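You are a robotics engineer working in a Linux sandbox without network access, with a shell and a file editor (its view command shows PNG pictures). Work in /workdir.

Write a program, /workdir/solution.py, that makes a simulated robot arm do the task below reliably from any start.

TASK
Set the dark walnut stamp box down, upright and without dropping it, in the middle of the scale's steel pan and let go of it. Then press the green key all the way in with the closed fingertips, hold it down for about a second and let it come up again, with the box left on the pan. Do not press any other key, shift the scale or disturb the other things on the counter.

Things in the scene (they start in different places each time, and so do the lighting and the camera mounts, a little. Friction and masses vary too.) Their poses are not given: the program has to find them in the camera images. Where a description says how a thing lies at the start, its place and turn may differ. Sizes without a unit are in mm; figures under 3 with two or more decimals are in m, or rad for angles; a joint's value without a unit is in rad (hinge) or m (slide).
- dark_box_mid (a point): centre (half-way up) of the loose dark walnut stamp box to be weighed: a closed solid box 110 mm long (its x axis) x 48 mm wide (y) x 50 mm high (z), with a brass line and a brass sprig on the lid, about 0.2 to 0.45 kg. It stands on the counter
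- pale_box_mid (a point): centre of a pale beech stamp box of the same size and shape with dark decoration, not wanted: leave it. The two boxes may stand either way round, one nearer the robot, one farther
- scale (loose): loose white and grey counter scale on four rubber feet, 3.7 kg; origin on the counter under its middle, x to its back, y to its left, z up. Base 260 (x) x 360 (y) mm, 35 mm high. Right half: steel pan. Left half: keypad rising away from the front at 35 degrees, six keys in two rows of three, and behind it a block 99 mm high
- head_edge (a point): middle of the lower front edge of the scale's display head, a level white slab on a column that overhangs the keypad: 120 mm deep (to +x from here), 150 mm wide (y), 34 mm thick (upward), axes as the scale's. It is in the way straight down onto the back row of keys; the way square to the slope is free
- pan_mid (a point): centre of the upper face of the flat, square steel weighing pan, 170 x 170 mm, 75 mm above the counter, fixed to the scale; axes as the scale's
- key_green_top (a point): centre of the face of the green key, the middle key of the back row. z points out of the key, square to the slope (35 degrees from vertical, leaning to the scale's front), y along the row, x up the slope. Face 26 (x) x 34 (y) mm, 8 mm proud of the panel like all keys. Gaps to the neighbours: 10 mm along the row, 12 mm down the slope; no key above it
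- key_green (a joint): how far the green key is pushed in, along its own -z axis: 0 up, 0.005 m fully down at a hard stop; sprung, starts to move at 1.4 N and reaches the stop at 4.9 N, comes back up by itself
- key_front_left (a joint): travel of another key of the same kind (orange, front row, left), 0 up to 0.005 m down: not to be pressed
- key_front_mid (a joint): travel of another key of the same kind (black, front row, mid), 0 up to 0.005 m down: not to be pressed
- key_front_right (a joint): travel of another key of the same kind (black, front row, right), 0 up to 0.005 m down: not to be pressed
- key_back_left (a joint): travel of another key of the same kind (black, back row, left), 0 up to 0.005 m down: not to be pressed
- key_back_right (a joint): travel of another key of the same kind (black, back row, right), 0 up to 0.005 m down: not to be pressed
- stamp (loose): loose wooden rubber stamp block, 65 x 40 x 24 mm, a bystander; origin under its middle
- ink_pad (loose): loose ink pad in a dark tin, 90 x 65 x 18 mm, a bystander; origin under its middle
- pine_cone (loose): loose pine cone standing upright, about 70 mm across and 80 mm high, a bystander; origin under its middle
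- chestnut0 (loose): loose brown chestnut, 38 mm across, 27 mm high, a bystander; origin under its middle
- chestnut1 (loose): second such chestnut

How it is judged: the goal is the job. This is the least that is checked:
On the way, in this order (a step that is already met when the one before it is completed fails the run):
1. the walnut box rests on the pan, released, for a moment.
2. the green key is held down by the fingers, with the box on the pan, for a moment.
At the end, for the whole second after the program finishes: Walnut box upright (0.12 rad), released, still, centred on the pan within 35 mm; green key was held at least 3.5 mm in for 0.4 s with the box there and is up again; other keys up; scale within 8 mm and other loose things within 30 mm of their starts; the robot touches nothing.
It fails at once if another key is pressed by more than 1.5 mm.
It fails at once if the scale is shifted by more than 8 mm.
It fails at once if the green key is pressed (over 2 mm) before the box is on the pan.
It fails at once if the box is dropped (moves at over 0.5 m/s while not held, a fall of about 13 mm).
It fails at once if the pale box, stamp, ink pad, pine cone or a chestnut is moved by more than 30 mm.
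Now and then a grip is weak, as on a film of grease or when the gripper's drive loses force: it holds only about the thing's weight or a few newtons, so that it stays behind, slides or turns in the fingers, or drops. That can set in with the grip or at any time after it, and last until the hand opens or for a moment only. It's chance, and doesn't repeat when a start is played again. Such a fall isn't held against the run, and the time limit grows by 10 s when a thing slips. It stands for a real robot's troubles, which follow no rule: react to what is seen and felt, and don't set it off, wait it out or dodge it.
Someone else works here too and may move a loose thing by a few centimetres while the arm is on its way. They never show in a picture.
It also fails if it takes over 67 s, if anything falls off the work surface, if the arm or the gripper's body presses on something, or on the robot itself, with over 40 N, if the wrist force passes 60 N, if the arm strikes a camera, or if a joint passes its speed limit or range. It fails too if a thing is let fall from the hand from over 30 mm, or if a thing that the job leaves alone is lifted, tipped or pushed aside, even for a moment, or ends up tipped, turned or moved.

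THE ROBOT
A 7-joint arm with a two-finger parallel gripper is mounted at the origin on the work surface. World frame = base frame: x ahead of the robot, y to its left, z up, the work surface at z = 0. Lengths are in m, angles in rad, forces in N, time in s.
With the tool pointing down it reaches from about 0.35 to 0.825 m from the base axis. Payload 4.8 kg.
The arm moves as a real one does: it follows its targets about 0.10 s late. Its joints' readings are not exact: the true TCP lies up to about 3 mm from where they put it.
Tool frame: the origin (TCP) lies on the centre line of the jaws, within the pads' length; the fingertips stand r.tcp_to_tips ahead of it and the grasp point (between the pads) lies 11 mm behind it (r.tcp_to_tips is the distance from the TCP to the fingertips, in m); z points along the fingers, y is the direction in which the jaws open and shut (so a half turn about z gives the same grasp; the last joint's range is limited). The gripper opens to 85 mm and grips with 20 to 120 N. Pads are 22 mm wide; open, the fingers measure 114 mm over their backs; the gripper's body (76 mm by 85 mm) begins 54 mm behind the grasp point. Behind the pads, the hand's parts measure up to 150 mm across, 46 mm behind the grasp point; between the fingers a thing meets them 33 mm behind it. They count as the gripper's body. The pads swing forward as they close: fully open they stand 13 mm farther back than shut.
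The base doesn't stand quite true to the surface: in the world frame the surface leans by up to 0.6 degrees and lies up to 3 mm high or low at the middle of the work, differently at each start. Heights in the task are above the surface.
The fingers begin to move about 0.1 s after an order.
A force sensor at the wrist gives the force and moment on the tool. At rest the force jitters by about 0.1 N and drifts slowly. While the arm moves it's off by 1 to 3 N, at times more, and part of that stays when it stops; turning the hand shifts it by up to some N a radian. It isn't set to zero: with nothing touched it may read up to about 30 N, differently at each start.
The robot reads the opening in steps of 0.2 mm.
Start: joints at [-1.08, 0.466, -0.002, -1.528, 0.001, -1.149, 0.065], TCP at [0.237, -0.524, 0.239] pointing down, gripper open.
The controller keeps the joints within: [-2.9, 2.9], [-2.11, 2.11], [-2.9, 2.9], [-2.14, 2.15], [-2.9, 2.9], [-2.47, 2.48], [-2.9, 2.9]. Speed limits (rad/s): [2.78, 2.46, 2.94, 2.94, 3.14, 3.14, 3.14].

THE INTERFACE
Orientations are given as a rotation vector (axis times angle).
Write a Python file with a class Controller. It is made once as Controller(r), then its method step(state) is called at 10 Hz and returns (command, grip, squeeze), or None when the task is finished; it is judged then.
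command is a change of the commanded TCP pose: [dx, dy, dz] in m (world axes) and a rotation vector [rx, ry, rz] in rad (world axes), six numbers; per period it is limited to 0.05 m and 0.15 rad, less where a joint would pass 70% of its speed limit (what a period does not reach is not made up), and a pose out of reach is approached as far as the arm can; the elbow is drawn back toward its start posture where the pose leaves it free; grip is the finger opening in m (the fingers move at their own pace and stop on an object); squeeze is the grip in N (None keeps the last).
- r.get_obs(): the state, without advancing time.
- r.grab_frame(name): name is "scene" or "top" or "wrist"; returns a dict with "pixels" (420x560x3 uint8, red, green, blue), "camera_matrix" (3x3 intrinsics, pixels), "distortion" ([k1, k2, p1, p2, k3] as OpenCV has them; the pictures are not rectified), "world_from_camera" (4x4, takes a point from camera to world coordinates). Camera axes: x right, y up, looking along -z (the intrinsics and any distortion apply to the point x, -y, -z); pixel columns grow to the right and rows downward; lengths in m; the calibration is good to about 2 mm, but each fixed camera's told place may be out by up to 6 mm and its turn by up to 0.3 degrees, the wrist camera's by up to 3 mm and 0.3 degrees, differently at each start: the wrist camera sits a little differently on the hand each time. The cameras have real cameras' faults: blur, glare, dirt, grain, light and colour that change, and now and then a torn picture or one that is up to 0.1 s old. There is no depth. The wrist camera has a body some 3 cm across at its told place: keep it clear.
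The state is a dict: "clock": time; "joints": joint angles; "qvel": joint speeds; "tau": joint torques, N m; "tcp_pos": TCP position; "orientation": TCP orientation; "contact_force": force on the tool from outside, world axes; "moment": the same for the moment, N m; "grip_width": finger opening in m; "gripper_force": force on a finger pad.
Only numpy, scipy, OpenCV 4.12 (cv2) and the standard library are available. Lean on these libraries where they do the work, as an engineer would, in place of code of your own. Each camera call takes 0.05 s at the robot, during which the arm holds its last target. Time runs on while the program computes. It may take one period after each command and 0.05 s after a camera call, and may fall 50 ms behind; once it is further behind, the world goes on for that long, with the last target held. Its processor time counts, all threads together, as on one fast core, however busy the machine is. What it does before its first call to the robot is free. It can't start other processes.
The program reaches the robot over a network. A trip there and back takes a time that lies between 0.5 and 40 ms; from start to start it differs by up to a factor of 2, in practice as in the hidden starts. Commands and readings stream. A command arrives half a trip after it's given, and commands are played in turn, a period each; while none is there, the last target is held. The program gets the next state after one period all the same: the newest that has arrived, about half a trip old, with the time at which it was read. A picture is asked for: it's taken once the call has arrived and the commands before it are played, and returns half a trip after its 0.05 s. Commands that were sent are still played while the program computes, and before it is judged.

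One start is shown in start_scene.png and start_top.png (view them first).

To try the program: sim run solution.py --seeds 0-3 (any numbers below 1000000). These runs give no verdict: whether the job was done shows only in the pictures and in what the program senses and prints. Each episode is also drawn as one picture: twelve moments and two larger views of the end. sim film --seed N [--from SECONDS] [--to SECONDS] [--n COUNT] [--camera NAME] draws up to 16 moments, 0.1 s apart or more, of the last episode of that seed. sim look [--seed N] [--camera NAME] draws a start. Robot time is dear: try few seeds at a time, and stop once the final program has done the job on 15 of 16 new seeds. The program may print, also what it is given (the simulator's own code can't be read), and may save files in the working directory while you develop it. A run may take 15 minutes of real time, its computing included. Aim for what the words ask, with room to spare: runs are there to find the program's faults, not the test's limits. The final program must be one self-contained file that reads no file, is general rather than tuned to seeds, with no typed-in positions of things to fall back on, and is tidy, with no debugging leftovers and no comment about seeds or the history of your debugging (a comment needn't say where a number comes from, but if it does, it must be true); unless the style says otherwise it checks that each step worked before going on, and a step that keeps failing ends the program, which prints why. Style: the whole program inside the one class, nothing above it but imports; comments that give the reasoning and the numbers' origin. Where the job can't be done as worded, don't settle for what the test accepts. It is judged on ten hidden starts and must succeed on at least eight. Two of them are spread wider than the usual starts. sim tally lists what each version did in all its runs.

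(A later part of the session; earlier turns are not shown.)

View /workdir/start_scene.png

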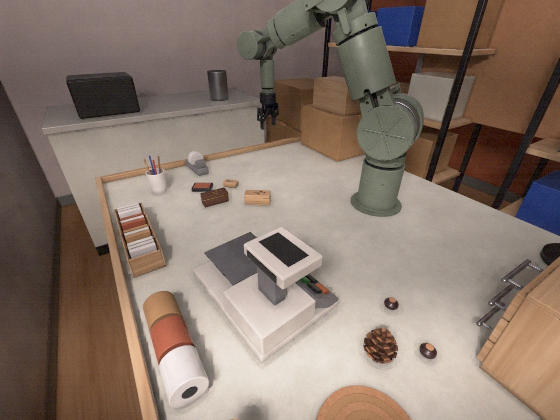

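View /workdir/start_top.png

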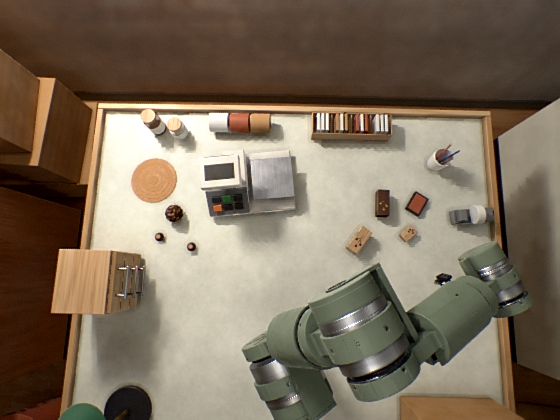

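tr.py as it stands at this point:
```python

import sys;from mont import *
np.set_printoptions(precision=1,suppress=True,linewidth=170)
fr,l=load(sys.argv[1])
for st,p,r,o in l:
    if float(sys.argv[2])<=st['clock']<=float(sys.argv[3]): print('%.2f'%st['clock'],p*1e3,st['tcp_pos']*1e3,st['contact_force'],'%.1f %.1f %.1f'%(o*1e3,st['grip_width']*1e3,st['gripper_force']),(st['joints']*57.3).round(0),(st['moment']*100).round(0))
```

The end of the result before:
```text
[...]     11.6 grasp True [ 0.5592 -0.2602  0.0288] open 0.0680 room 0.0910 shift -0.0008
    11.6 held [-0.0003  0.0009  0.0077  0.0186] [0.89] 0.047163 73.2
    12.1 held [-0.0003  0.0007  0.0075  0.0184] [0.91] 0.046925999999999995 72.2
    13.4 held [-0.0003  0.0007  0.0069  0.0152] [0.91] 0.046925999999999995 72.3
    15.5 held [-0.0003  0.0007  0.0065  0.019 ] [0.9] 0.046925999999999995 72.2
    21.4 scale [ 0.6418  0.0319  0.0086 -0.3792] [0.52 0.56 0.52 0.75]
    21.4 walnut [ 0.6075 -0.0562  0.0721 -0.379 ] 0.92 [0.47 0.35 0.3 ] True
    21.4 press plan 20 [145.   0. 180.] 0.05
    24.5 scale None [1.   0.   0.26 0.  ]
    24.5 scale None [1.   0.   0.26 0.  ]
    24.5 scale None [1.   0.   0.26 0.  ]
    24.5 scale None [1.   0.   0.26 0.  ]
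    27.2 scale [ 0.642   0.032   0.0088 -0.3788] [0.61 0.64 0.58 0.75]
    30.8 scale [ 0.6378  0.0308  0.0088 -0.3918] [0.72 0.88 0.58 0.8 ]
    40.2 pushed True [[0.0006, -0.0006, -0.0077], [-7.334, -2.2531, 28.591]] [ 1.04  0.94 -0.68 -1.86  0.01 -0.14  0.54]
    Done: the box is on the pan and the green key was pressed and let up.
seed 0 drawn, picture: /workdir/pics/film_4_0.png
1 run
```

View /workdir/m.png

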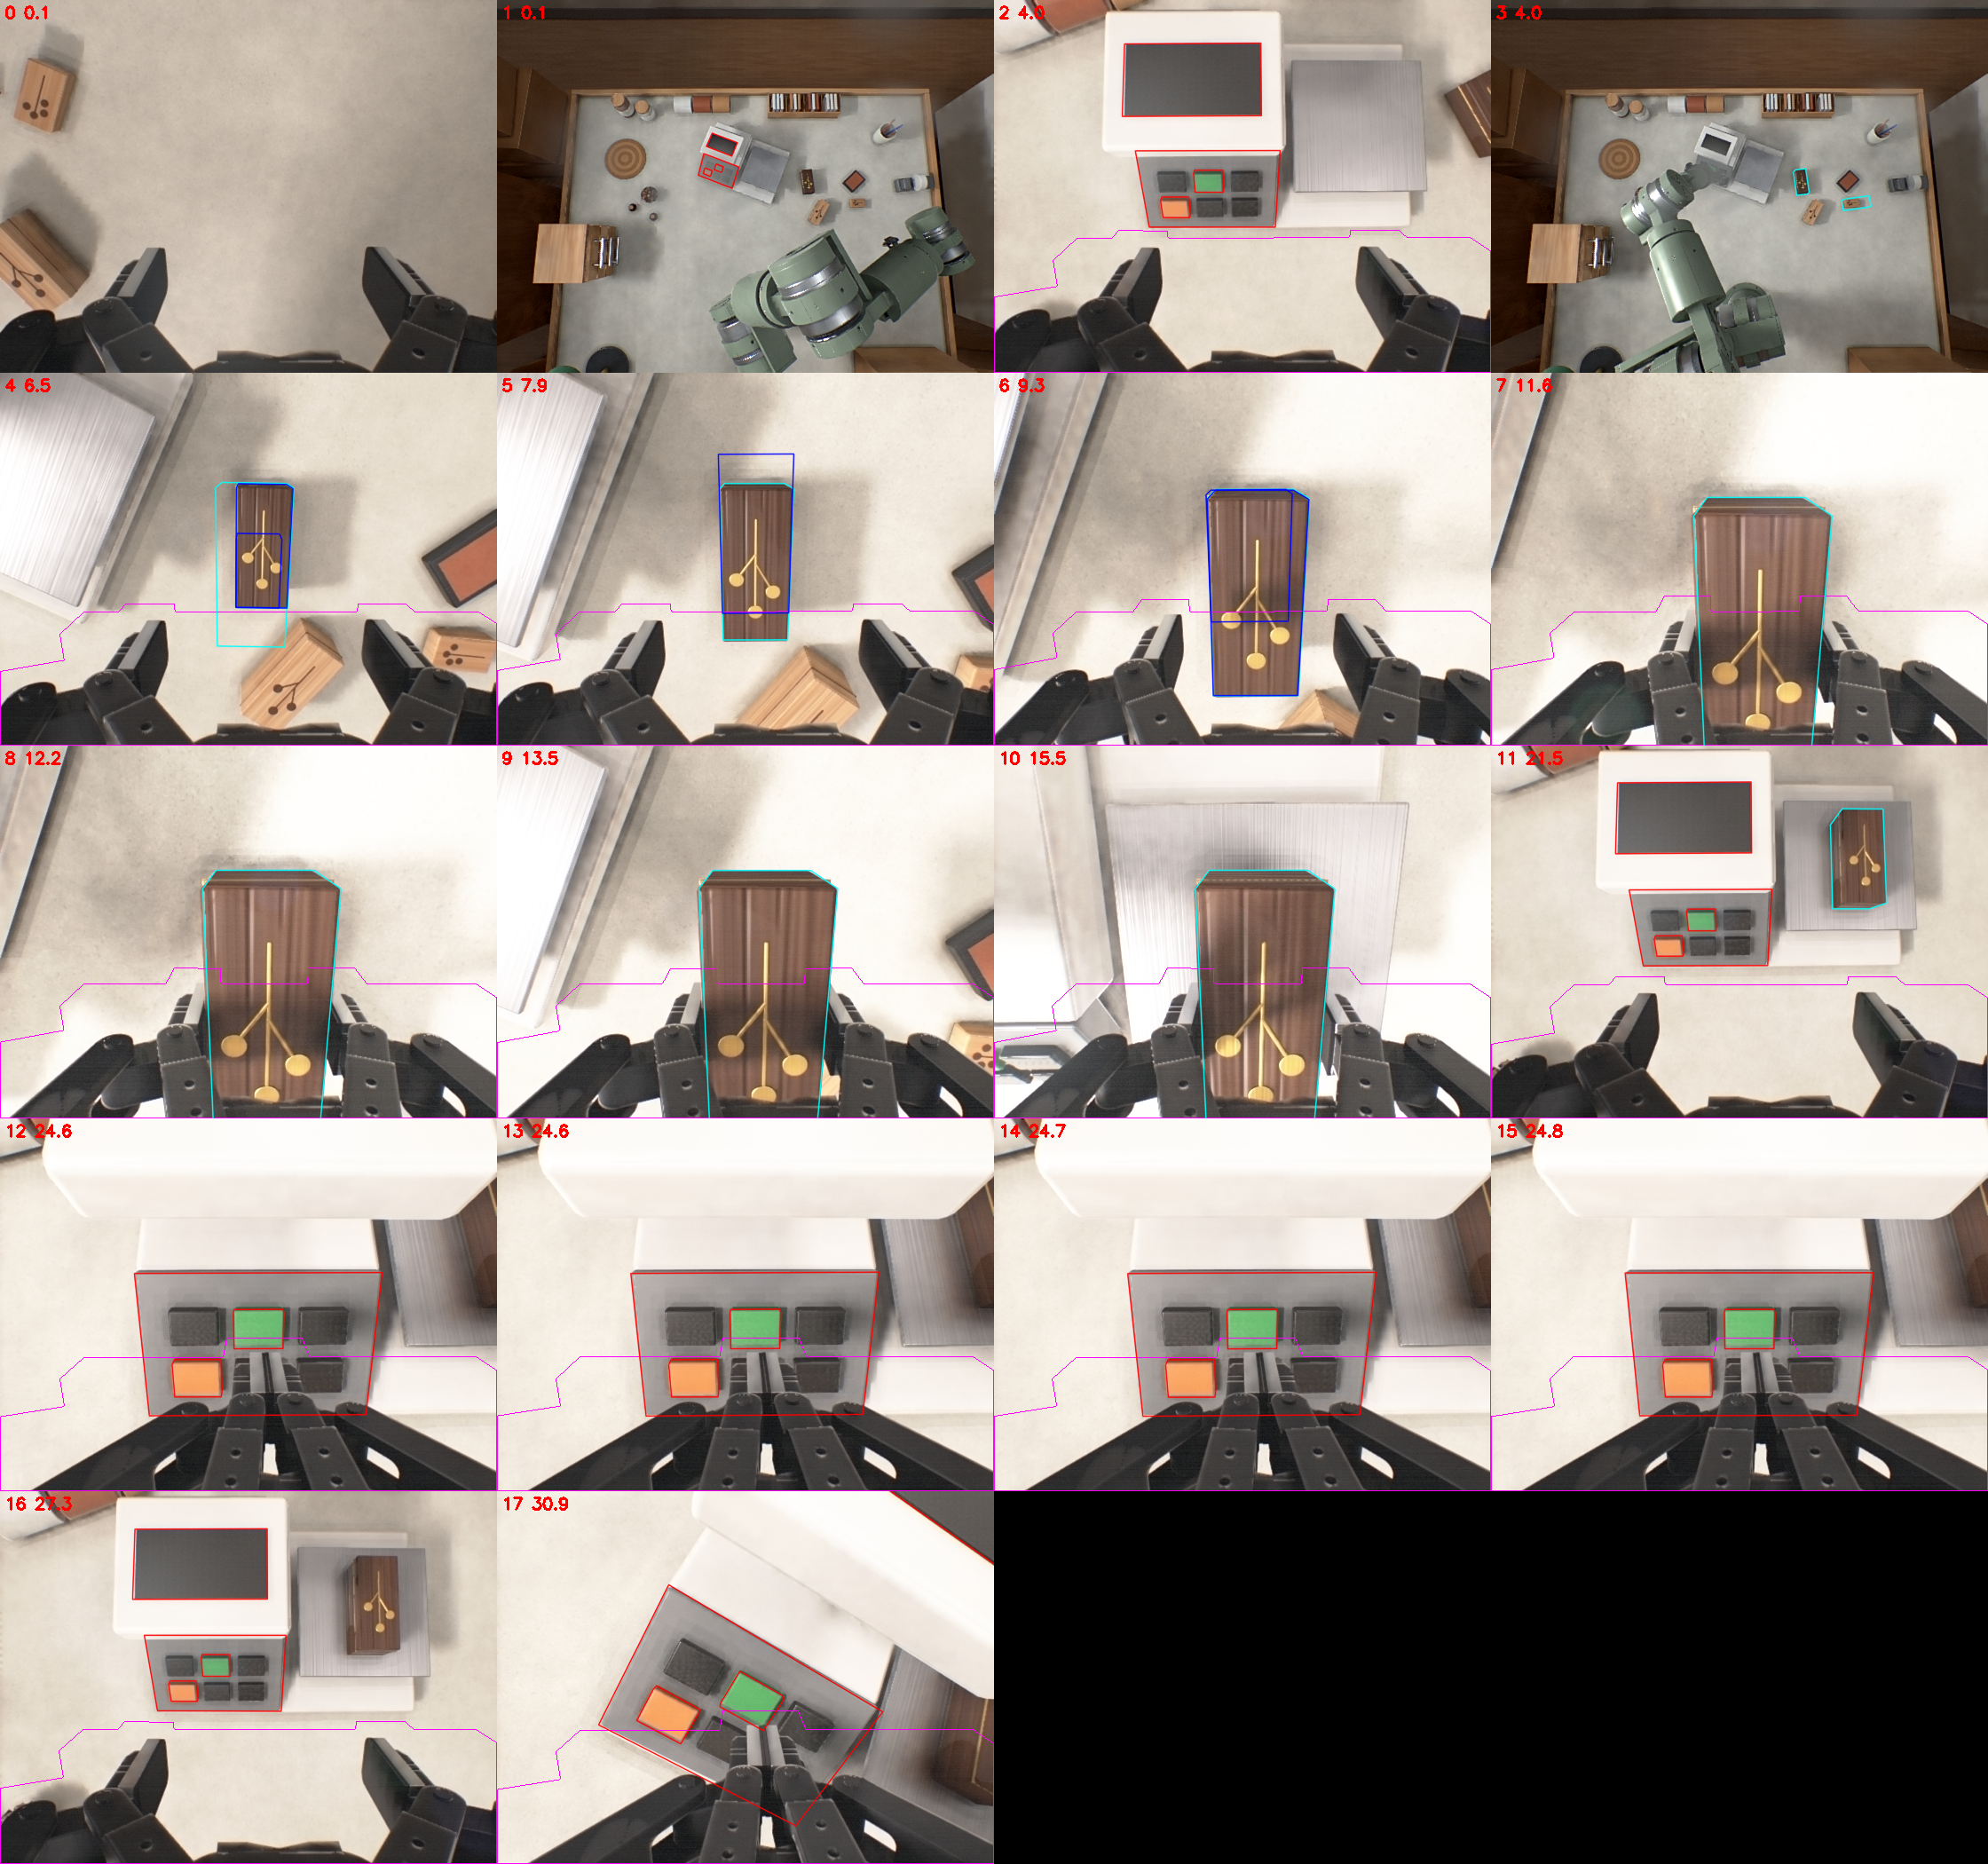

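```bash
cd /workdir; python3 tr.py 214389609 9.3 19.5; echo; python3 tr.py 214389609 31 41.5
```

```text
9.48 [ 559.2 -260.1   63.2] [ 558.6 -260.1   73.2] [-4.   1.6 -7.5] 68.0 68.0 0.0 [-23.  41.   2. -89.  -2. -49. -25.] [-2. 14.  4.]
9.58 [ 559.2 -260.2   60.8] [ 559.9 -260.8   73. ] [-4.   1.7 -7.1] 68.0 68.0 0.0 [-23.  41.   2. -89.  -2. -49. -25.] [-0. 16.  4.]
9.68 [ 559.2 -260.2   60.8] [ 561.3 -261.8   69.6] [-3.6  1.2 -7. ] 68.0 68.0 0.0 [-23.  42.   2. -89.  -2. -48. -26.] [-3. 15.  5.]
9.78 [ 559.2 -260.2   60.8] [ 560.5 -261.2   63.9] [-4.   1.5 -7.6] 68.0 68.0 0.0 [-23.  42.   2. -89.  -2. -48. -26.] [-2. 15.  4.]
9.88 [ 559.2 -260.2   60.8] [ 559.2 -260.3   60.1] [-4.2  1.5 -7.9] 68.0 68.0 0.0 [-23.  43.   2. -89.  -2. -48. -26.] [-1. 15.  4.]
9.98 [ 559.2 -260.2   60.6] [ 559.  -260.3   59.6] [-4.1  1.6 -7.4] 68.0 68.0 0.0 [-23.  43.   2. -89.  -2. -48. -26.] [-2. 15.  4.]
10.08 [ 559.2 -260.2   59. ] [ 558.8 -260.4   59.7] [-4.   1.6 -7.3] 68.0 68.0 0.0 [-23.  43.   2. -89.  -2. -48. -26.] [-2. 15.  4.]
10.18 [ 559.2 -260.2   55.6] [ 558.8 -260.3   59.7] [-4.3  1.7 -7.3] 68.0 68.0 0.0 [-23.  43.   2. -89.  -2. -48. -26.] [-0. 16.  4.]
10.28 [ 559.2 -260.2   50.7] [ 559.9 -260.8   59.7] [-4.1  1.4 -7.4] 68.0 68.0 0.0 [-23.  43.   2. -89.  -2. -48. -26.] [-1. 16.  3.]
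10.38 [ 559.2 -260.2   44.8] [ 561.5 -261.5   59.5] [-4.1  1.6 -7.2] 68.0 68.0 0.0 [-23.  43.   2. -89.  -2. -47. -26.] [-1. 15.  4.]
10.48 [ 559.2 -260.2   39. ] [ 562.9 -262.1   56.4] [-3.6  1.6 -7. ] 68.0 68.0 0.0 [-23.  43.   2. -89.  -2. -47. -26.] [-2. 15.  4.]
10.58 [ 559.2 -260.2   34.1] [ 562.4 -261.9   49.6] [-3.9  1.3 -6.9] 68.0 68.0 0.0 [-23.  44.   2. -90.  -2. -46. -26.] [-2. 14.  3.]
10.68 [ 559.2 -260.2   30.7] [ 560.2 -260.9   40.8] [-3.6  1.4 -6.8] 68.0 68.0 0.0 [-23.  44.   2. -90.  -2. -46. -26.] [-1. 15.  4.]
10.78 [ 559.2 -260.2   29.1] [ 558.6 -260.3   33.5] [-4.7  1.1 -7.7] 68.0 68.0 0.0 [-23.  45.   2. -90.  -2. -45. -26.] [-1. 15.  4.]
10.88 [ 559.2 -260.2   28.8] [ 558.2 -260.1   29.5] [-4.1  1.5 -7.5] 68.0 68.0 0.0 [-23.  45.   2. -90.  -2. -45. -26.] [-1. 14.  4.]
10.98 [ 559.2 -260.2   28.8] [ 558.7 -260.4   28.6] [-3.9  1.6 -7.6] 68.0 68.0 0.0 [-23.  45.   2. -90.  -2. -45. -26.] [-1. 15.  4.]
11.08 [ 559.2 -260.2   28.8] [ 558.9 -260.4   28.6] [-4.   1.5 -7.7] 68.0 68.0 0.0 [-23.  45.   2. -90.  -2. -45. -26.] [-2. 15.  4.]
11.18 [ 559.2 -260.2   28.8] [ 558.9 -260.4   28.6] [-4.   1.6 -7.6] 0.0 68.0 0.0 [-23.  45.   2. -90.  -2. -45. -26.] [-2. 15.  4.]
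11.28 [ 559.2 -260.2   28.8] [ 558.8 -260.4   28.7] [-4.   1.5 -7.6] 0.0 68.0 0.0 [-23.  45.   2. -90.  -2. -45. -26.] [-2. 16.  4.]
11.38 [ 559.2 -260.2   28.8] [ 558.8 -260.4   28.7] [-4.1  1.5 -7.6] 0.0 57.4 0.0 [-23.  45.   2. -90.  -2. -45. -26.] [-2. 15.  5.]
11.48 [ 559.2 -260.2   28.8] [ 558.9 -260.5   28.9] [-2.4  5.6 32.7] 0.0 47.2 75.5 [-23.  45.   2. -90.  -2. -45. -26.] [119.   2.   3.]
11.58 [ 559.2 -260.2   31.4] [ 558.9 -260.5   28.9] [ 1.4  1.2 16. ] 0.0 47.2 73.2 [-23.  45.   2. -90.  -2. -45. -26.] [ 32. -74.  -4.]
11.74 [ 559.2 -260.2   38.3] [ 558.9 -260.5   28.9] [ 1.2  1.9 12.4] 0.0 47.2 72.8 [-23.  45.   2. -90.  -2. -45. -26.] [ 46. -71.  -9.]
11.84 [ 558.8 -260.3   29.2] [ 558.8 -260.3   29.2] [ -4.3   1.6 -11.7] 0.0 46.9 72.2 [-23.  45.   2. -90.  -1. -45. -26.] [ 2. 18.  5.]
11.94 [ 558.8 -260.3   29.2] [ 558.  -259.9   32.3] [ -4.7   2.1 -10.8] 0.0 46.9 72.2 [-23.  45.   1. -90.  -1. -45. -26.] [ 4. 27.  5.]
12.04 [ 558.8 -260.3   29.2] [ 558.4 -260.3   33.4] [ -5.    1.8 -11.5] 0.0 46.9 72.2 [-23.  45.   1. -90.  -1. -45. -26.] [ 2. 27.  4.]
12.14 [ 558.9 -260.3   30.2] [ 559.8 -260.9   33.4] [ -3.6   1.5 -11.1] 0.0 46.9 72.2 [-23.  45.   1. -90.  -1. -45. -26.] [-2. 14.  4.]
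12.31 [ 558.9 -260.3   35.6] [ 559.5 -260.7   32. ] [ -4.    1.7 -11.1] 0.0 46.9 72.2 [-23.  45.   1. -90.  -1. -45. -26.] [-0. 16.  4.]
12.41 [ 558.9 -260.3   47.1] [ 559.1 -260.6   31.3] [ -4.4   1.9 -11.3] 0.0 46.9 72.2 [-23.  45.   1. -90.  -1. -45. -26.] [ 1. 18.  4.]
12.51 [ 559.  -260.3   64. ] [ 557.9 -260.4   31.7] [ -3.4   2.1 -12.1] 0.0 46.9 72.3 [-23.  45.   1. -90.  -1. -45. -26.] [-4.  6.  3.]
12.61 [ 559.  -260.2   83.9] [ 553.  -258.5   37.7] [ -4.4   2.5 -12.3] 0.0 46.9 72.3 [-23.  45.   1. -90.  -1. -46. -26.] [-1. 15.  4.]
12.71 [ 559.1 -260.2  103.9] [ 552.  -258.1   54. ] [ -4.8   0.9 -11.7] 0.0 46.9 72.3 [-23.  43.   1. -90.  -1. -48. -26.] [-0. 18.  4.]
12.81 [ 559.1 -260.2  120.7] [ 554.9 -259.5   77.8] [ -4.3   1.8 -10.9] 0.0 46.9 72.3 [-23.  41.   1. -89.  -1. -50. -26.] [-3. 13.  4.]
12.91 [ 559.2 -260.2  132.2] [ 557.  -260.5  101.4] [ -3.8   1.4 -11. ] 0.0 46.9 72.3 [-23.  39.   1. -88.  -1. -52. -26.] [-1. 14.  3.]
13.01 [ 559.2 -260.2  137.6] [ 558.  -261.1  120.8] [ -3.8   0.8 -10.2] 0.0 46.9 72.3 [-23.  38.   1. -88.  -1. -54. -26.] [-1. 16.  3.]
13.11 [ 559.2 -260.2  138.6] [ 558.6 -261.6  134.1] [ -4.    2.1 -10.2] 0.0 46.9 72.3 [-23.  37.   1. -87.  -1. -56. -26.] [-0. 18.  4.]
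13.21 [ 559.2 -260.2  138.6] [ 559.3 -261.9  140. ] [ -3.8   1.4 -10.1] 0.0 46.9 72.3 [-23.  37.   1. -87.  -1. -56. -26.] [-2. 15.  3.]
13.31 [ 559.2 -260.2  138.6] [ 558.9 -261.8  140.6] [ -4.    1.5 -11.3] 0.0 46.9 72.3 [-23.  37.   1. -87.  -1. -57. -26.] [-1. 16.  5.]
13.41 [ 559.3 -259.9  138.6] [ 558.6 -261.7  140.6] [ -4.1   1.5 -11.1] 0.0 46.9 72.3 [-23.  37.   1. -87.  -1. -57. -26.] [-1. 16.  4.]
13.57 [ 559.7 -257.8  138.6] [ 558.6 -261.1  139.7] [ -4.    1.5 -11.2] 0.0 46.9 72.3 [-23.  37.   1. -87.  -1. -57. -26.] [-0. 16.  3.]
13.68 [ 560.9 -252.9  138.6] [ 558.6 -260.6  139.1] [ -4.1   1.3 -11.1] 0.0 46.9 72.3 [-23.  37.   1. -87.  -1. -57. -26.] [-4. 17.  4.]
13.78 [ 562.8 -244.6  138.6] [ 559.4 -258.7  138.9] [ -4.3   0.7 -10.5] 0.0 46.9 72.3 [-22.  37.   1. -87.  -1. -57. -26.] [-9. 18.  4.]
13.88 [ 565.6 -232.7  138.6] [ 562.  -252.7  138.7] [ -4.6   1.4 -11.2] 0.0 46.9 72.3 [-22.  37.   1. -87.  -1. -57. -25.] [-5. 17.  5.]
13.97 [ 569.1 -217.4  138.6] [ 565.2 -244.2  138.8] [-4.8  1.4 -9.7] 0.0 46.9 72.3 [-21.  37.   1. -87.  -1. -57. -23.] [-4. 17.  5.]
14.07 [ 573.3 -199.4  138.6] [ 568.8 -233.5  139.2] [-3.2  1.6 -9.8] 0.0 46.9 72.3 [-19.  37.   1. -87.  -0. -57. -21.] [-8. 11.  4.]
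14.18 [ 577.9 -179.3  138.6] [ 572.4 -218.8  138.5] [ -3.9   2.1 -10.8] 0.0 46.9 72.3 [-18.  37.   0. -87.  -0. -56. -17.] [-5. 14.  5.]
14.28 [ 582.8 -158.3  138.6] [ 575.9 -200.6  137.7] [ -3.6   1.4 -11.2] 0.0 46.9 72.3 [-16.  37.  -0. -87.   0. -56. -14.] [-2. 16.  4.]
14.38 [ 587.7 -137.2  138.6] [ 580.4 -180.5  137.8] [ -3.2   1.3 -10.6] 0.0 46.9 72.3 [-13.  37.  -1. -87.   1. -56.  -9.] [-0. 15.  4.]
14.47 [ 592.3 -117.2  138.6] [ 585.3 -159.3  138.2] [ -3.2   2.8 -10.8] 0.0 46.9 72.3 [-11.  37.  -1. -87.   1. -56.  -5.] [ 2. 13.  4.]
14.57 [596.5 -99.2 138.6] [ 589.9 -137.8  138.7] [ -2.9   2.6 -10.8] 0.0 46.9 72.3 [ -9.  37.  -2. -87.   1. -56.  -0.] [ 5. 12.  4.]
14.68 [600.1 -83.9 138.6] [ 593.5 -117.2  139.1] [ -2.7   3.3 -11.1] 0.0 46.9 72.3 [ -6.  37.  -2. -87.   2. -56.   4.] [ 7. 12.  4.]
14.78 [602.8 -72.  138.6] [596.3 -98.4 139.4] [-2.2  3.3 -9.6] 0.0 46.9 72.2 [ -4.  37.  -2. -87.   2. -56.   8.] [10. 10.  3.]
14.88 [604.8 -63.6 138.6] [598.9 -82.5 139.3] [ -2.7   3.1 -11.9] 0.0 46.9 72.2 [ -3.  37.  -3. -87.   2. -56.  12.] [10. 14.  4.]
14.97 [605.9 -58.7 138.6] [602.7 -70.  139.4] [ -2.6   4.3 -11. ] 0.0 46.9 72.2 [ -1.  37.  -3. -87.   2. -56.  14.] [11. 11.  4.]
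15.07 [606.4 -56.7 138.6] [605.4 -61.2 139.1] [ -2.3   4.4 -10.6] 0.0 46.9 72.2 [ -0.  37.  -3. -87.   2. -56.  16.] [12. 10.  4.]
15.18 [606.5 -56.4 138.6] [606.3 -56.3 138.8] [ -2.3   4.3 -10.9] 0.0 46.9 72.2 [ -0.  37.  -3. -87.   2. -56.  18.] [12. 13.  4.]
15.28 [606.5 -56.4 138.6] [606.5 -55.3 138.8] [ -1.9   3.5 -10.9] 0.0 46.9 72.2 [  0.  37.  -3. -87.   2. -56.  18.] [ 7. 10.  3.]
15.38 [606.5 -56.4 138.6] [606.5 -55.3 138.8] [ -2.    3.6 -11. ] 0.0 46.9 72.2 [  0.  37.  -3. -87.   2. -56.  18.] [ 8. 11.  3.]
15.47 [606.5 -56.4 137.2] [606.5 -55.3 138.8] [ -2.1   3.5 -11.1] 0.0 46.9 72.2 [  0.  37.  -3. -87.   2. -56.  19.] [ 6. 13.  3.]
15.63 [606.5 -56.4 131.8] [607.  -55.4 138.7] [ -1.9   3.5 -11. ] 0.0 46.9 72.2 [ -0.  37.  -3. -87.   2. -56.  19.] [ 8. 12.  4.]
15.73 [606.5 -56.4 126.5] [607.3 -55.7 138.5] [ -1.7   3.7 -11. ] 0.0 46.9 72.2 [ -0.  37.  -2. -87.   2. -56.  19.] [ 8. 11.  3.]
15.83 [606.5 -56.4 125.1] [609.8 -56.3 137.7] [ -1.3   3.8 -10.2] 0.0 46.9 72.2 [ -0.  37.  -2. -87.   2. -56.  19.] [7. 7. 4.]
15.93 [606.5 -56.4 125.1] [610.1 -56.7 132.7] [ -1.5   3.7 -11.2] 0.0 46.9 72.3 [ -0.  37.  -2. -87.   2. -55.  19.] [7. 9. 4.]
16.03 [606.5 -56.4 125.1] [607.  -56.8 126.8] [ -1.9   3.5 -11.3] 0.0 46.9 72.3 [ -1.  38.  -2. -87.   1. -55.  19.] [ 8. 14.  3.]
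16.13 [606.5 -56.4 123.9] [605.8 -56.8 124.4] [ -2.2   3.7 -11.5] 0.0 46.9 72.3 [ -1.  38.  -2. -87.   1. -55.  19.] [ 8. 14.  4.]
16.23 [606.5 -56.4 122.7] [606.3 -56.8 124.2] [ -2.    3.7 -11. ] 0.0 46.9 72.3 [ -1.  38.  -2. -87.   1. -55.  19.] [ 9. 12.  4.]
16.33 [606.5 -56.4 121.5] [606.6 -56.8 123.7] [ -2.    3.6 -10.8] 0.0 46.9 72.3 [ -1.  38.  -2. -88.   1. -55.  19.] [ 8. 11.  4.]
16.43 [606.5 -56.4 120.3] [606.5 -56.8 122.9] [ -2.4   3.3 -10.9] 0.0 46.9 72.3 [ -1.  38.  -2. -88.   1. -54.  19.] [ 8. 12.  4.]
16.53 [606.5 -56.4 119.1] [606.6 -56.8 122.3] [ -2.2   3.8 -10.9] 0.0 46.9 72.3 [ -1.  38.  -1. -88.   1. -54.  19.] [ 8. 12.  4.]
16.63 [606.5 -56.4 117.9] [606.8 -56.8 121.7] [ -2.    3.7 -10.9] 0.0 46.9 72.3 [ -1.  38.  -1. -88.   1. -54.  19.] [ 8. 12.  4.]
16.73 [606.5 -56.4 116.7] [607.1 -56.8 121.2] [ -2.1   3.9 -10.9] 0.0 46.9 72.3 [ -1.  38.  -1. -88.   1. -54.  19.] [ 8. 13.  4.]
16.83 [606.5 -56.4 115.5] [607.3 -56.8 120.3] [ -2.    3.8 -10.9] 0.0 46.9 72.3 [ -1.  38.  -1. -88.   1. -54.  19.] [ 8. 12.  4.]
16.93 [606.5 -56.4 114.3] [607.1 -56.8 118.7] [ -1.7   3.3 -11. ] 0.0 46.9 72.3 [ -1.  38.  -1. -88.   1. -54.  19.] [ 7. 11.  4.]
17.03 [606.5 -56.4 113.1] [606.7 -56.8 116.6] [ -2.2   3.5 -10.5] 0.0 46.9 72.3 [ -1.  38.  -1. -88.   1. -54.  19.] [ 8. 12.  3.]
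17.13 [606.5 -56.4 111.9] [606.5 -56.8 114.9] [ -2.1   3.8 -10.5] 0.0 46.9 72.3 [ -1.  38.  -1. -88.   1. -53.  19.] [ 8. 12.  4.]
17.23 [606.5 -56.4 110.7] [606.5 -56.8 113.5] [ -2.    3.5 -10.9] 0.0 46.9 72.3 [ -1.  38.  -1. -88.   1. -53.  19.] [ 8. 12.  4.]
17.33 [606.5 -56.4 109.5] [606.6 -56.8 112.5] [ -2.1   3.6 -11.1] 0.0 46.9 72.3 [ -1.  38.  -1. -88.   1. -53.  20.] [ 8. 13.  4.]
17.43 [606.5 -56.4 108.3] [606.6 -56.8 111.5] [ -2.1   3.4 -11.2] 0.0 46.9 72.3 [ -1.  39.  -1. -88.   1. -53.  20.] [ 7. 12.  4.]
17.53 [606.5 -56.4 107.1] [606.7 -56.8 110.4] [ -2.    3.6 -11.5] 0.0 46.9 72.3 [ -1.  39.  -1. -89.   1. -53.  20.] [ 7. 12.  4.]
17.63 [606.5 -56.4 107.1] [606.6 -56.8 109.2] [ -2.1   3.8 -11.3] 60.0 46.9 72.3 [ -1.  39.  -1. -89.   0. -53.  20.] [ 7. 13.  3.]
17.73 [606.5 -56.4 107.1] [606.5 -56.8 107.9] [ -2.3   3.8 -11.3] 60.0 46.9 72.3 [ -1.  39.  -1. -89.   0. -53.  20.] [ 8. 12.  4.]
17.83 [606.5 -56.4 107.1] [606.4 -56.9 107.4] [-2.2  3.8 -7.4] 60.0 57.6 0.0 [ -1.  39.  -1. -89.   0. -53.  20.] [ 8. 12.  4.]
17.93 [606.5 -56.4 107.1] [606.6 -56.9 107.3] [-2.2  3.8 -7.4] 60.0 60.0 0.0 [ -1.  39.  -1. -89.   0. -53.  20.] [ 7. 12.  4.]
18.03 [606.5 -56.4 108.2] [606.7 -56.8 107.3] [-2.1  3.7 -7.4] 60.0 60.0 0.0 [ -2.  39.  -0. -89.   0. -53.  20.] [ 8. 12.  4.]
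18.13 [606.5 -56.4 114.3] [606.8 -56.8 107.2] [-2.2  3.8 -7.3] 60.0 60.0 0.0 [ -2.  39.  -0. -89.   0. -53.  20.] [ 7. 11.  4.]
18.23 [606.5 -56.4 125.5] [606.9 -56.9 107.2] [-2.2  3.6 -7.6] 60.0 60.0 0.0 [ -2.  39.  -0. -89.   0. -53.  20.] [ 7. 11.  4.]
18.33 [606.5 -56.4 138.7] [604.9 -56.7 109. ] [-1.6  3.5 -7.5] 60.0 60.0 0.0 [ -2.  39.  -0. -89.   0. -53.  20.] [ 7. 10.  4.]
18.43 [606.5 -56.4 149.8] [599.9 -56.6 116.7] [-3.1  3.8 -8.1] 60.0 60.0 0.0 [ -2.  38.  -0. -89.   0. -54.  20.] [ 8. 14.  4.]
18.53 [606.5 -56.4 155.9] [600.8 -56.6 132.2] [-3.   3.6 -7.1] 60.0 60.0 0.0 [ -2.  37.  -0. -88.   0. -56.  20.] [ 8. 13.  4.]
18.63 [606.5 -56.4 157.1] [606.  -56.8 150. ] [-2.2  4.3 -7.1] 60.0 60.0 0.0 [ -2.  35.  -0. -87.   0. -57.  20.] [ 7. 11.  3.]
18.73 [606.5 -56.4 158.2] [608.9 -56.9 160.9] [-1.9  3.7 -6.3] 85.0 60.0 0.0 [ -2.  35.  -0. -87.   0. -58.  20.] [ 7. 12.  4.]
18.83 [606.5 -56.4 164.4] [608.4 -56.9 162.5] [-2.3  4.  -7.7] 85.0 60.0 0.0 [ -2.  35.  -0. -87.  -0. -58.  20.] [ 7. 13.  4.]
18.93 [606.5 -56.4 177.1] [607.  -56.8 162.2] [-1.6  3.8 -8. ] 85.0 70.4 0.0 [ -2.  35.   0. -87.  -0. -58.  20.] [ 7. 10.  3.]
19.03 [606.5 -56.4 195. ] [604.7 -56.7 163.3] [-2.2  3.7 -7.8] 85.0 83.7 0.0 [ -2.  35.   0. -86.  -0. -59.  20.] [ 8. 11.  3.]
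19.13 [606.5 -56.4 214.7] [603.3 -56.7 170.2] [-2.7  3.1 -8.5] 85.0 85.1 0.0 [ -2.  34.   0. -86.  -0. -61.  20.] [ 7. 10.  4.]
19.23 [606.5 -56.4 232.5] [603.9 -56.7 186.5] [-3.2  3.9 -7.8] 85.0 85.1 0.0 [ -2.  33.   0. -85.  -0. -63.  20.] [ 7. 10.  4.]
19.33 [606.5 -56.4 245.3] [605.1 -56.7 208. ] [-2.6  3.  -8.6] 85.0 85.1 0.0 [ -2.  32.   1. -84.  -0. -65.  20.] [ 7. 11.  3.]
19.43 [606.5 -56.4 251.5] [606.4 -56.8 229.1] [-2.5  3.9 -7. ] 85.0 85.1 0.0 [ -2.  31.   1. -82.  -0. -67.  20.] [ 8. 11.  4.]

31.07 [575.6 160.5 153.9] [573.8 160.6 157.6] [ -3.    0.7 -10.6] 0.0 0.0 0.0 [  61.   40.  -35. -114.  -33.  -14.   59.] [15. 66.  2.]
31.18 [577.4 159.6 150.1] [574.7 160.8 157.6] [ -2.9   1.  -10.5] 0.0 0.0 0.0 [  61.   40.  -35. -114.  -32.  -14.   58.] [16. 65.  2.]
31.27 [579.9 158.5 144.9] [576.  160.7 155.9] [ -2.7   1.2 -10.9] 0.0 0.0 0.0 [  61.   41.  -36. -114.  -31.  -13.   58.] [14. 65.  2.]
31.38 [582.8 157.1 138.7] [577.4 160.8 152. ] [ -3.    0.7 -10.7] 0.0 0.0 0.0 [  61.   42.  -36. -113.  -30.  -13.   57.] [15. 66.  2.]
31.48 [586.  155.6 132. ] [579.1 161.2 146.3] [ -3.1   1.2 -10.1] 0.0 0.0 0.0 [  61.   43.  -36. -113.  -30.  -12.   57.] [16. 66.  3.]
31.57 [589.2 154.2 125.3] [581.7 159.9 139.5] [ -3.1   1.  -10.4] 0.0 0.0 0.0 [  61.   44.  -36. -113.  -29.  -11.   56.] [16. 66.  2.]
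31.68 [592.1 152.8 119.1] [585.1 157.1 132.4] [ -2.4   1.1 -10.6] 0.0 0.0 0.0 [  61.   45.  -36. -113.  -28.  -10.   56.] [16. 66.  2.]
31.77 [594.5 151.6 113.9] [588.5 154.2 125.5] [ -2.4   1.2 -10.8] 0.0 0.0 0.0 [  60.   46.  -36. -112.  -27.  -10.   55.] [16. 66.  2.]
31.88 [596.3 150.8 110.1] [591.6 152.1 119.3] [ -3.    1.2 -10.6] 0.0 0.0 0.0 [  60.   47.  -37. -112.  -26.   -9.   55.] [16. 65.  2.]
31.98 [597.4 150.3 107.7] [594.2 150.8 114.1] [ -3.1   0.9 -10.8] 0.0 0.0 0.0 [  60.   48.  -37. -112.  -25.   -8.   54.] [16. 66.  3.]
32.08 [597.9 150.  106.7] [596.1 150.  110.4] [ -2.6   1.1 -10.6] 0.0 0.0 0.0 [  59.   49.  -37. -111.  -24.   -8.   53.] [16. 65.  3.]
32.17 [598.  150.  106.6] [597.3 149.5 108.1] [ -2.8   0.9 -10.4] 0.0 0.0 0.0 [  59.   49.  -37. -111.  -23.   -8.   53.] [17. 66.  3.]
32.27 [598.  150.  106.6] [598.  149.4 107.3] [ -2.9   1.  -10.9] 0.0 0.0 0.0 [  59.   50.  -37. -111.  -22.   -7.   52.] [17. 66.  3.]
32.38 [598.  150.  106.6] [598.6 149.1 107.6] [ -2.8   0.9 -10.6] 0.0 0.0 0.0 [  59.   50.  -37. -111.  -21.   -7.   51.] [16. 65.  3.]
32.48 [598.  150.  106.6] [599.1 148.7 108.1] [ -2.8   1.1 -10.4] 0.0 0.0 0.0 [  59.   50.  -37. -111.  -20.   -7.   50.] [17. 67.  2.]
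32.58 [598.  150.  106.6] [599.6 148.3 108.3] [ -2.7   0.7 -10.6] 0.0 0.0 0.0 [  59.   50.  -37. -111.  -20.   -7.   50.] [15. 65.  1.]
32.67 [598.  150.  106.6] [599.7 148.7 108. ] [ -2.8   0.7 -10.6] 0.0 0.0 0.0 [  59.   50.  -37. -110.  -19.   -7.   49.] [16. 66.  2.]
32.77 [598.  150.  106.6] [599.4 149.6 107.6] [ -2.7   1.  -10.2] 0.0 0.0 0.0 [  59.   50.  -37. -110.  -18.   -8.   48.] [17. 66.  3.]
32.88 [598.  150.  106.6] [598.7 149.7 107.2] [ -2.8   0.8 -10.7] 0.0 0.0 0.0 [  60.   50.  -37. -110.  -17.   -8.   48.] [17. 67.  3.]
32.98 [598.  150.  106.6] [598.5 149.8 107.2] [ -2.9   0.9 -10.5] 0.0 0.0 0.0 [  60.   50.  -37. -110.  -17.   -8.   47.] [16. 66.  2.]
33.08 [598.2 149.9 106.3] [598.3 149.8 107.2] [ -2.8   1.  -10.5] 0.0 0.0 0.0 [  60.   50.  -37. -110.  -16.   -8.   46.] [17. 66.  3.]
33.17 [598.3 149.9 106.1] [598.3 149.8 107.4] [ -2.8   1.  -10.5] 0.0 0.0 0.0 [  60.   50.  -38. -110.  -15.   -8.   46.] [17. 66.  2.]
33.27 [598.5 149.8 105.8] [598.4 149.8 107.2] [ -2.6   1.  -10.5] 0.0 0.0 0.0 [  60.   50.  -38. -110.  -15.   -8.   45.] [16. 66.  3.]
33.38 [598.6 149.8 105.6] [598.5 149.6 106.8] [ -2.8   1.  -10.5] 0.0 0.0 0.0 [  60.   51.  -38. -110.  -14.   -8.   45.] [16. 66.  2.]
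33.48 [598.8 149.7 105.3] [598.7 149.4 106.5] [ -2.8   1.1 -10.6] 0.0 0.0 0.0 [  60.   51.  -38. -110.  -14.   -8.   44.] [17. 66.  3.]
33.58 [599.  149.6 105.1] [598.8 149.3 106.2] [ -2.7   1.1 -10.7] 0.0 0.0 0.0 [  60.   51.  -38. -109.  -13.   -8.   44.] [17. 67.  3.]
33.67 [599.1 149.6 104.8] [598.9 149.2 105.9] [ -2.7   1.  -10.6] 0.0 0.0 0.0 [  60.   51.  -38. -109.  -13.   -8.   43.] [16. 66.  2.]
33.77 [599.3 149.5 104.6] [599.1 149.2 105.8] [ -2.6   1.  -10.6] 0.0 0.0 0.0 [  60.   51.  -38. -109.  -12.   -8.   43.] [16. 66.  3.]
33.88 [599.4 149.4 104.4] [599.3 149.2 105.5] [ -2.7   0.9 -10.6] 0.0 0.0 0.0 [  60.   51.  -38. -109.  -12.   -8.   42.] [17. 66.  3.]
33.98 [599.6 149.4 104.1] [599.4 149.1 105.3] [ -2.8   0.8 -10.6] 0.0 0.0 0.0 [  60.   51.  -38. -109.  -11.   -8.   42.] [17. 66.  2.]
34.08 [599.8 149.3 103.9] [599.6 149.  105. ] [ -2.8   1.  -10.6] 0.0 0.0 0.0 [  60.   51.  -38. -109.  -11.   -8.   42.] [16. 66.  3.]
34.17 [599.9 149.2 103.6] [599.8 148.9 104.8] [ -2.9   0.9 -10.5] 0.0 0.0 0.0 [  60.   51.  -38. -109.  -10.   -8.   41.] [16. 66.  2.]
34.27 [600.1 149.2 103.4] [599.9 148.9 104.5] [ -2.7   0.8 -10.6] 0.0 0.0 0.0 [  60.   51.  -38. -109.  -10.   -8.   41.] [17. 66.  2.]
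34.38 [600.2 149.1 103.1] [600.  148.8 104.3] [ -2.7   0.9 -10.6] 0.0 0.0 0.0 [  60.   51.  -38. -109.   -9.   -8.   40.] [16. 65.  3.]
34.48 [600.4 149.  102.9] [600.2 148.7 104.1] [ -2.7   1.  -10.6] 0.0 0.0 0.0 [  60.   52.  -38. -109.   -9.   -8.   40.] [16. 66.  3.]
34.58 [600.5 149.  102.6] [600.4 148.7 103.8] [ -2.8   0.7 -10.6] 0.0 0.0 0.0 [  60.   52.  -38. -109.   -9.   -8.   40.] [16. 66.  2.]
34.67 [600.7 148.9 102.4] [600.5 148.6 103.6] [ -2.7   1.  -10.5] 0.0 0.0 0.0 [  60.   52.  -38. -108.   -8.   -8.   39.] [16. 66.  2.]
34.77 [600.9 148.8 102.1] [600.7 148.5 103.3] [ -2.6   1.  -10.4] 0.0 0.0 0.0 [  60.   52.  -38. -108.   -8.   -8.   39.] [16. 66.  2.]
34.88 [601.  148.8 101.9] [600.8 148.5 103.1] [ -2.8   1.2 -10.3] 0.0 0.0 0.0 [  60.   52.  -38. -108.   -8.   -8.   39.] [16. 65.  2.]
34.98 [601.2 148.7 101.6] [601.  148.4 102.8] [ -2.7   0.8 -10.6] 0.0 0.0 0.0 [  60.   52.  -38. -108.   -7.   -8.   38.] [16. 65.  3.]
35.08 [601.3 148.6 101.4] [601.2 148.4 102.6] [ -2.6   0.9 -10.6] 0.0 0.0 0.0 [  60.   52.  -38. -108.   -7.   -8.   38.] [17. 65.  2.]
35.17 [601.5 148.6 101.2] [601.3 148.4 102.3] [ -2.6   0.8 -10.7] 0.0 0.0 0.0 [  60.   52.  -38. -108.   -7.   -8.   38.] [16. 66.  2.]
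35.27 [601.7 148.5 100.9] [601.4 148.3 102.1] [ -2.9   0.9 -10.6] 0.0 0.0 0.0 [  60.   52.  -38. -108.   -6.   -8.   38.] [16. 66.  3.]
35.38 [601.8 148.4 100.7] [601.6 148.3 101.9] [ -2.6   0.9 -10.7] 0.0 0.0 0.0 [  60.   52.  -38. -108.   -6.   -8.   37.] [16. 65.  3.]
35.48 [602.  148.4 100.4] [601.7 148.3 101.6] [ -3.    0.9 -10.7] 0.0 0.0 0.0 [  60.   52.  -39. -108.   -6.   -8.   37.] [16. 66.  3.]
35.58 [602.1 148.3 100.2] [601.9 148.3 101.4] [ -2.7   0.7 -10.6] 0.0 0.0 0.0 [  60.   52.  -39. -108.   -6.   -8.   37.] [16. 66.  3.]
35.67 [602.3 148.2  99.9] [602.  148.3 101.1] [ -2.7   0.8 -10.6] 0.0 0.0 0.0 [  60.   52.  -39. -108.   -5.   -8.   37.] [16. 66.  2.]
35.77 [602.5 148.2  99.7] [602.2 148.4 100.9] [ -2.7   0.9 -10.7] 0.0 0.0 0.0 [  60.   52.  -39. -108.   -5.   -8.   36.] [16. 66.  3.]
35.88 [602.6 148.1  99.4] [602.3 148.4 100.6] [ -3.    0.8 -10.7] 0.0 0.0 0.0 [  60.   52.  -39. -108.   -5.   -8.   36.] [17. 67.  2.]
35.98 [602.8 148.   99.2] [602.4 148.5 100.4] [ -2.8   0.7 -10.5] 0.0 0.0 0.0 [  60.   52.  -39. -108.   -5.   -8.   36.] [16. 66.  3.]
36.08 [602.9 148.   98.9] [602.5 148.5 100.1] [ -2.8   0.8 -10.5] 0.0 0.0 0.0 [  60.   53.  -39. -108.   -4.   -8.   36.] [16. 66.  2.]
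36.17 [603.1 147.9  98.7] [602.7 148.5  99.9] [ -2.9   0.8 -10.5] 0.0 0.0 0.0 [  60.   53.  -39. -108.   -4.   -8.   35.] [16. 66.  3.]
36.27 [603.2 147.8  98.5] [602.8 148.7  99.6] [ -2.8   0.9 -10.4] 0.0 0.0 0.0 [  60.   53.  -39. -108.   -4.   -8.   35.] [16. 65.  3.]
36.38 [603.4 147.8  98.2] [602.9 148.7  99.4] [ -2.8   0.8 -10.5] 0.0 0.0 0.0 [  60.   53.  -39. -107.   -4.   -8.   35.] [17. 66.  3.]
36.48 [603.6 147.7  98. ] [603.  148.8  99.1] [ -2.7   0.9 -10.6] 0.0 0.0 0.0 [  60.   53.  -39. -107.   -3.   -8.   35.] [16. 65.  3.]
36.58 [603.7 147.6  97.7] [603.2 148.7  98.9] [ -2.8   1.  -10.7] 0.0 0.0 0.0 [  60.   53.  -39. -107.   -3.   -8.   35.] [16. 66.  3.]
36.67 [603.9 147.6  97.5] [603.5 148.   98.6] [ -2.7   0.9 -10.7] 0.0 0.0 0.0 [  60.   53.  -39. -107.   -3.   -8.   35.] [16. 67.  3.]
36.77 [604.  147.5  97.2] [603.7 147.4  98.4] [ -2.9   1.1 -10.5] 0.0 0.0 0.0 [  60.   53.  -39. -107.   -3.   -8.   34.] [17. 66.  3.]
36.88 [604.2 147.5  97. ] [603.9 147.1  98.1] [ -3.    0.8 -10.6] 0.0 0.0 0.0 [  60.   53.  -39. -107.   -3.   -8.   34.] [16. 66.  2.]
36.98 [604.4 147.4  96.7] [604.1 147.   97.9] [ -2.8   1.1 -10.5] 0.0 0.0 0.0 [  60.   53.  -39. -107.   -3.   -8.   34.] [17. 66.  2.]
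37.08 [604.5 147.3  96.5] [604.2 146.9  97.6] [ -2.8   0.9 -10.6] 0.0 0.0 0.0 [  60.   53.  -39. -107.   -2.   -8.   34.] [17. 65.  2.]
37.17 [604.7 147.3  96.2] [604.3 146.8  97.4] [ -2.8   0.9 -10.5] 0.0 0.0 0.0 [  60.   53.  -39. -107.   -2.   -8.   34.] [16. 65.  3.]
37.27 [604.8 147.2  96. ] [604.4 146.7  97.1] [ -2.7   0.8 -10.6] 0.0 0.0 0.0 [  60.   53.  -39. -107.   -2.   -8.   34.] [16. 65.  3.]
37.38 [605.  147.1  95.7] [604.6 146.6  96.9] [-3.1  1.4 -9.4] 0.0 0.0 0.6 [  60.   53.  -39. -107.   -2.   -8.   34.] [20. 63.  6.]
37.48 [605.2 147.1  95.5] [604.7 146.6  96.6] [-3.4  1.3 -9.5] 0.0 0.0 0.7 [  60.   53.  -39. -107.   -2.   -8.   33.] [20. 64.  5.]
37.58 [605.3 147.   95.3] [604.9 146.5  96.4] [-3.2  1.6 -9.1] 0.0 0.0 0.8 [  60.   53.  -39. -107.   -2.   -8.   33.] [22. 57.  9.]
37.67 [605.5 146.9  95. ] [605.  146.4  96.1] [-3.1  1.8 -8.7] 0.0 0.0 0.9 [  60.   53.  -39. -107.   -2.   -8.   33.] [26. 51. 13.]
37.77 [605.6 146.9  94.8] [605.2 146.3  95.9] [-2.9  2.2 -8.4] 0.0 0.0 1.0 [  60.   53.  -39. -107.   -1.   -8.   33.] [31. 44. 17.]
37.88 [605.8 146.8  94.5] [605.3 146.3  95.6] [-2.5  2.7 -8. ] 0.0 0.0 1.1 [  60.   53.  -39. -107.   -1.   -8.   33.] [36. 33. 23.]
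37.98 [606.  146.7  94.3] [605.5 146.2  95.4] [-2.1  3.1 -7.6] 0.0 0.0 1.2 [  60.   53.  -39. -107.   -1.   -8.   33.] [42. 24. 30.]
38.08 [606.1 146.7  94. ] [605.5 146.1  95.1] [-2.2  3.5 -7.4] 0.0 0.0 1.4 [  60.   53.  -39. -107.   -1.   -8.   33.] [45. 22. 32.]
38.17 [606.3 146.6  93.8] [605.7 146.   94.9] [-3.8  2.4 -8. ] 0.0 0.0 1.5 [  60.   53.  -39. -107.   -1.   -8.   33.] [33. 55. 16.]
38.27 [606.4 146.5  93.5] [606.  145.9  94.6] [-3.9  2.9 -8.2] 0.0 0.0 1.6 [  60.   54.  -39. -107.   -1.   -8.   33.] [40. 58. 20.]
38.38 [606.6 146.5  93.3] [606.1 145.9  94.4] [-4.7  2.5 -8.3] 0.0 0.0 1.7 [  60.   54.  -39. -107.   -1.   -8.   32.] [37. 73. 15.]
38.48 [606.7 146.4  93. ] [606.3 145.8  94.1] [-5.4  2.8 -8.4] 0.0 0.0 1.8 [  60.   54.  -39. -107.   -1.   -8.   32.] [39. 86. 13.]
38.58 [606.9 146.3  92.8] [606.5 145.8  93.9] [-6.1  3.  -8.7] 0.0 0.0 1.9 [  60.   54.  -39. -107.   -1.   -8.   32.] [ 42. 100.  11.]
38.67 [607.1 146.3  92.6] [606.7 145.6  93.7] [-6.9  3.2 -9.2] 0.0 0.0 2.0 [  60.   54.  -39. -107.   -1.   -8.   32.] [ 47. 117.  10.]
38.77 [607.2 146.2  92.3] [606.8 145.6  93.4] [-7.5  3.5 -9.3] 0.0 0.0 2.1 [  60.   54.  -39. -107.   -0.   -8.   32.] [ 53. 131.  10.]
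38.88 [607.4 146.1  92.1] [607.  145.5  93.2] [-8.1  3.9 -9.5] 0.0 0.0 2.2 [  60.   54.  -39. -107.   -0.   -8.   32.] [ 61. 138.  14.]
38.98 [607.5 146.1  91.8] [607.2 145.5  93. ] [-8.   4.1 -9.4] 0.0 0.0 2.3 [  59.   54.  -39. -107.   -0.   -8.   32.] [ 60. 138.  14.]
39.08 [607.7 146.   91.6] [607.4 145.4  92.8] [-8.4  4.4 -9.2] 0.0 0.0 2.5 [  59.   54.  -39. -107.   -0.   -8.   32.] [ 64. 142.  15.]
39.17 [607.7 146.   91.6] [607.4 145.4  92.6] [-14.6   6.7  -2.2] 0.0 0.0 7.2 [  59.   54.  -39. -107.   -0.   -8.   32.] [ 73. 166.  14.]
39.27 [607.7 146.   91.6] [607.5 145.3  92.5] [-18.3   6.8   3.4] 0.0 0.0 10.5 [  59.   54.  -39. -106.    0.   -8.   32.] [ 52. 167.  -0.]
39.38 [607.7 146.   91.6] [607.5 145.4  92.4] [-18.7   5.3   6. ] 0.0 0.0 11.5 [  59.   54.  -39. -106.    0.   -8.   32.] [ 17. 147. -18.]
39.48 [607.7 146.   91.6] [607.5 145.4  92.4] [-18.1   3.9   6.9] 0.0 0.0 11.5 [  59.   54.  -39. -106.    0.   -8.   31.] [-11. 129. -32.]
39.58 [607.7 146.   91.6] [607.5 145.5  92.4] [-17.5   2.3   7.5] 0.0 0.0 11.6 [  59.   54.  -39. -106.    0.   -8.   31.] [-40. 111. -45.]
39.67 [607.7 146.   91.6] [607.6 145.4  92.5] [-19.    4.8   4.6] 0.0 0.0 10.9 [  59.   54.  -39. -106.    0.   -8.   31.] [ 13. 168. -26.]
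39.77 [607.7 146.   91.6] [607.5 145.5  92.4] [-18.7   3.2   5.5] 0.0 0.0 11.0 [  59.   54.  -39. -106.    0.   -8.   31.] [-16. 153. -40.]
39.88 [607.7 146.   91.6] [607.5 145.5  92.5] [-18.4   2.3   5.7] 0.0 0.0 11.0 [  59.   54.  -39. -106.    0.   -8.   31.] [-33. 144. -49.]
39.98 [607.7 146.   91.6] [607.5 145.4  92.5] [-19.6   4.3   3.1] 0.0 0.0 10.4 [  59.   54.  -39. -106.    0.   -8.   31.] [ 13. 191. -32.]
40.08 [607.7 146.   91.6] [607.5 145.4  92.4] [-20.    3.7   6.5] 0.0 0.0 11.8 [  59.   54.  -39. -106.    1.   -8.   31.] [-13. 160. -40.]
40.17 [607.6 146.   91.7] [607.6 145.4  92.4] [-24.4   7.3   8.5] 0.0 0.0 14.2 [  59.   54.  -39. -106.    1.   -8.   31.] [ 37. 215. -22.]
40.27 [607.  146.3  92.7] [607.6 145.3  92.4] [-25.9   7.3  10.7] 0.0 0.0 15.6 [  59.   54.  -39. -106.    1.   -8.   31.] [ 28. 215. -29.]
40.38 [605.6 146.9  94.9] [607.7 145.3  92.4] [-26.    9.3   9.1] 0.0 0.0 15.1 [  59.   54.  -39. -106.    1.   -8.   31.] [ 67. 231.  -7.]
40.48 [603.2 147.9  98.5] [607.7 145.1  92.5] [-27.4  14.9   4.2] 0.0 0.0 14.1 [  59.   54.  -39. -106.    1.   -8.   31.] [180. 307.  46.]
40.58 [600.1 149.2 103.3] [607.7 145.3  93.1] [-9.2  2.8 -9.5] 0.0 0.0 2.5 [  60.   54.  -39. -106.    1.   -8.   31.] [ 39. 158.  -6.]
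40.67 [596.3 150.7 109.1] [607.2 145.2  95.9] [ -6.1   1.9 -10.2] 0.0 0.0 1.5 [  60.   54.  -39. -106.    1.   -8.   31.] [ 40. 111.   7.]
40.77 [592.3 152.4 115.5] [605.5 147.1 101.2] [ -2.7   0.4 -11.3] 0.0 0.0 0.0 [  60.   53.  -40. -106.    1.   -9.   31.] [15. 67.  3.]
40.88 [588.2 154.1 121.8] [601.9 150.8 108.7] [ -2.5   0.8 -10.4] 0.0 0.0 0.0 [  61.   53.  -40. -107.    1.  -10.   31.] [18. 65.  4.]
40.98 [584.4 155.6 127.6] [595.8 153.  116.2] [ -2.5   0.1 -10.9] 0.0 0.0 0.0 [  62.   52.  -41. -107.    1.  -11.   31.] [16. 67.  2.]
41.08 [581.3 156.9 132.4] [590.1 154.8 123.2] [ -2.9   0.6 -10.6] 0.0 0.0 0.0 [  63.   51.  -41. -107.    1.  -11.   31.] [16. 66.  2.]
41.17 [578.9 157.9 136. ] [585.7 156.6 129.2] [ -2.6   0.9 -10.3] 0.0 0.0 0.0 [  64.   50.  -42. -108.    1.  -12.   31.] [16. 65.  3.]
41.27 [577.5 158.5 138.2] [582.  157.7 133.4] [ -2.5   0.9 -10.9] 0.0 0.0 0.0 [  65.   50.  -42. -108.    1.  -13.   32.] [16. 67.  2.]
41.38 [576.9 158.7 139.2] [579.5 158.3 136.6] [ -3.    0.9 -10.6] 0.0 0.0 0.0 [  65.   49.  -42. -108.    1.  -13.   32.] [16. 66.  3.]
41.48 [576.8 158.8 139.3] [577.8 158.5 138.5] [ -2.7   1.1 -11. ] 0.0 0.0 0.0 [  66.   49.  -42. -108.    0.  -13.   32.] [16. 66.  3.]
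```

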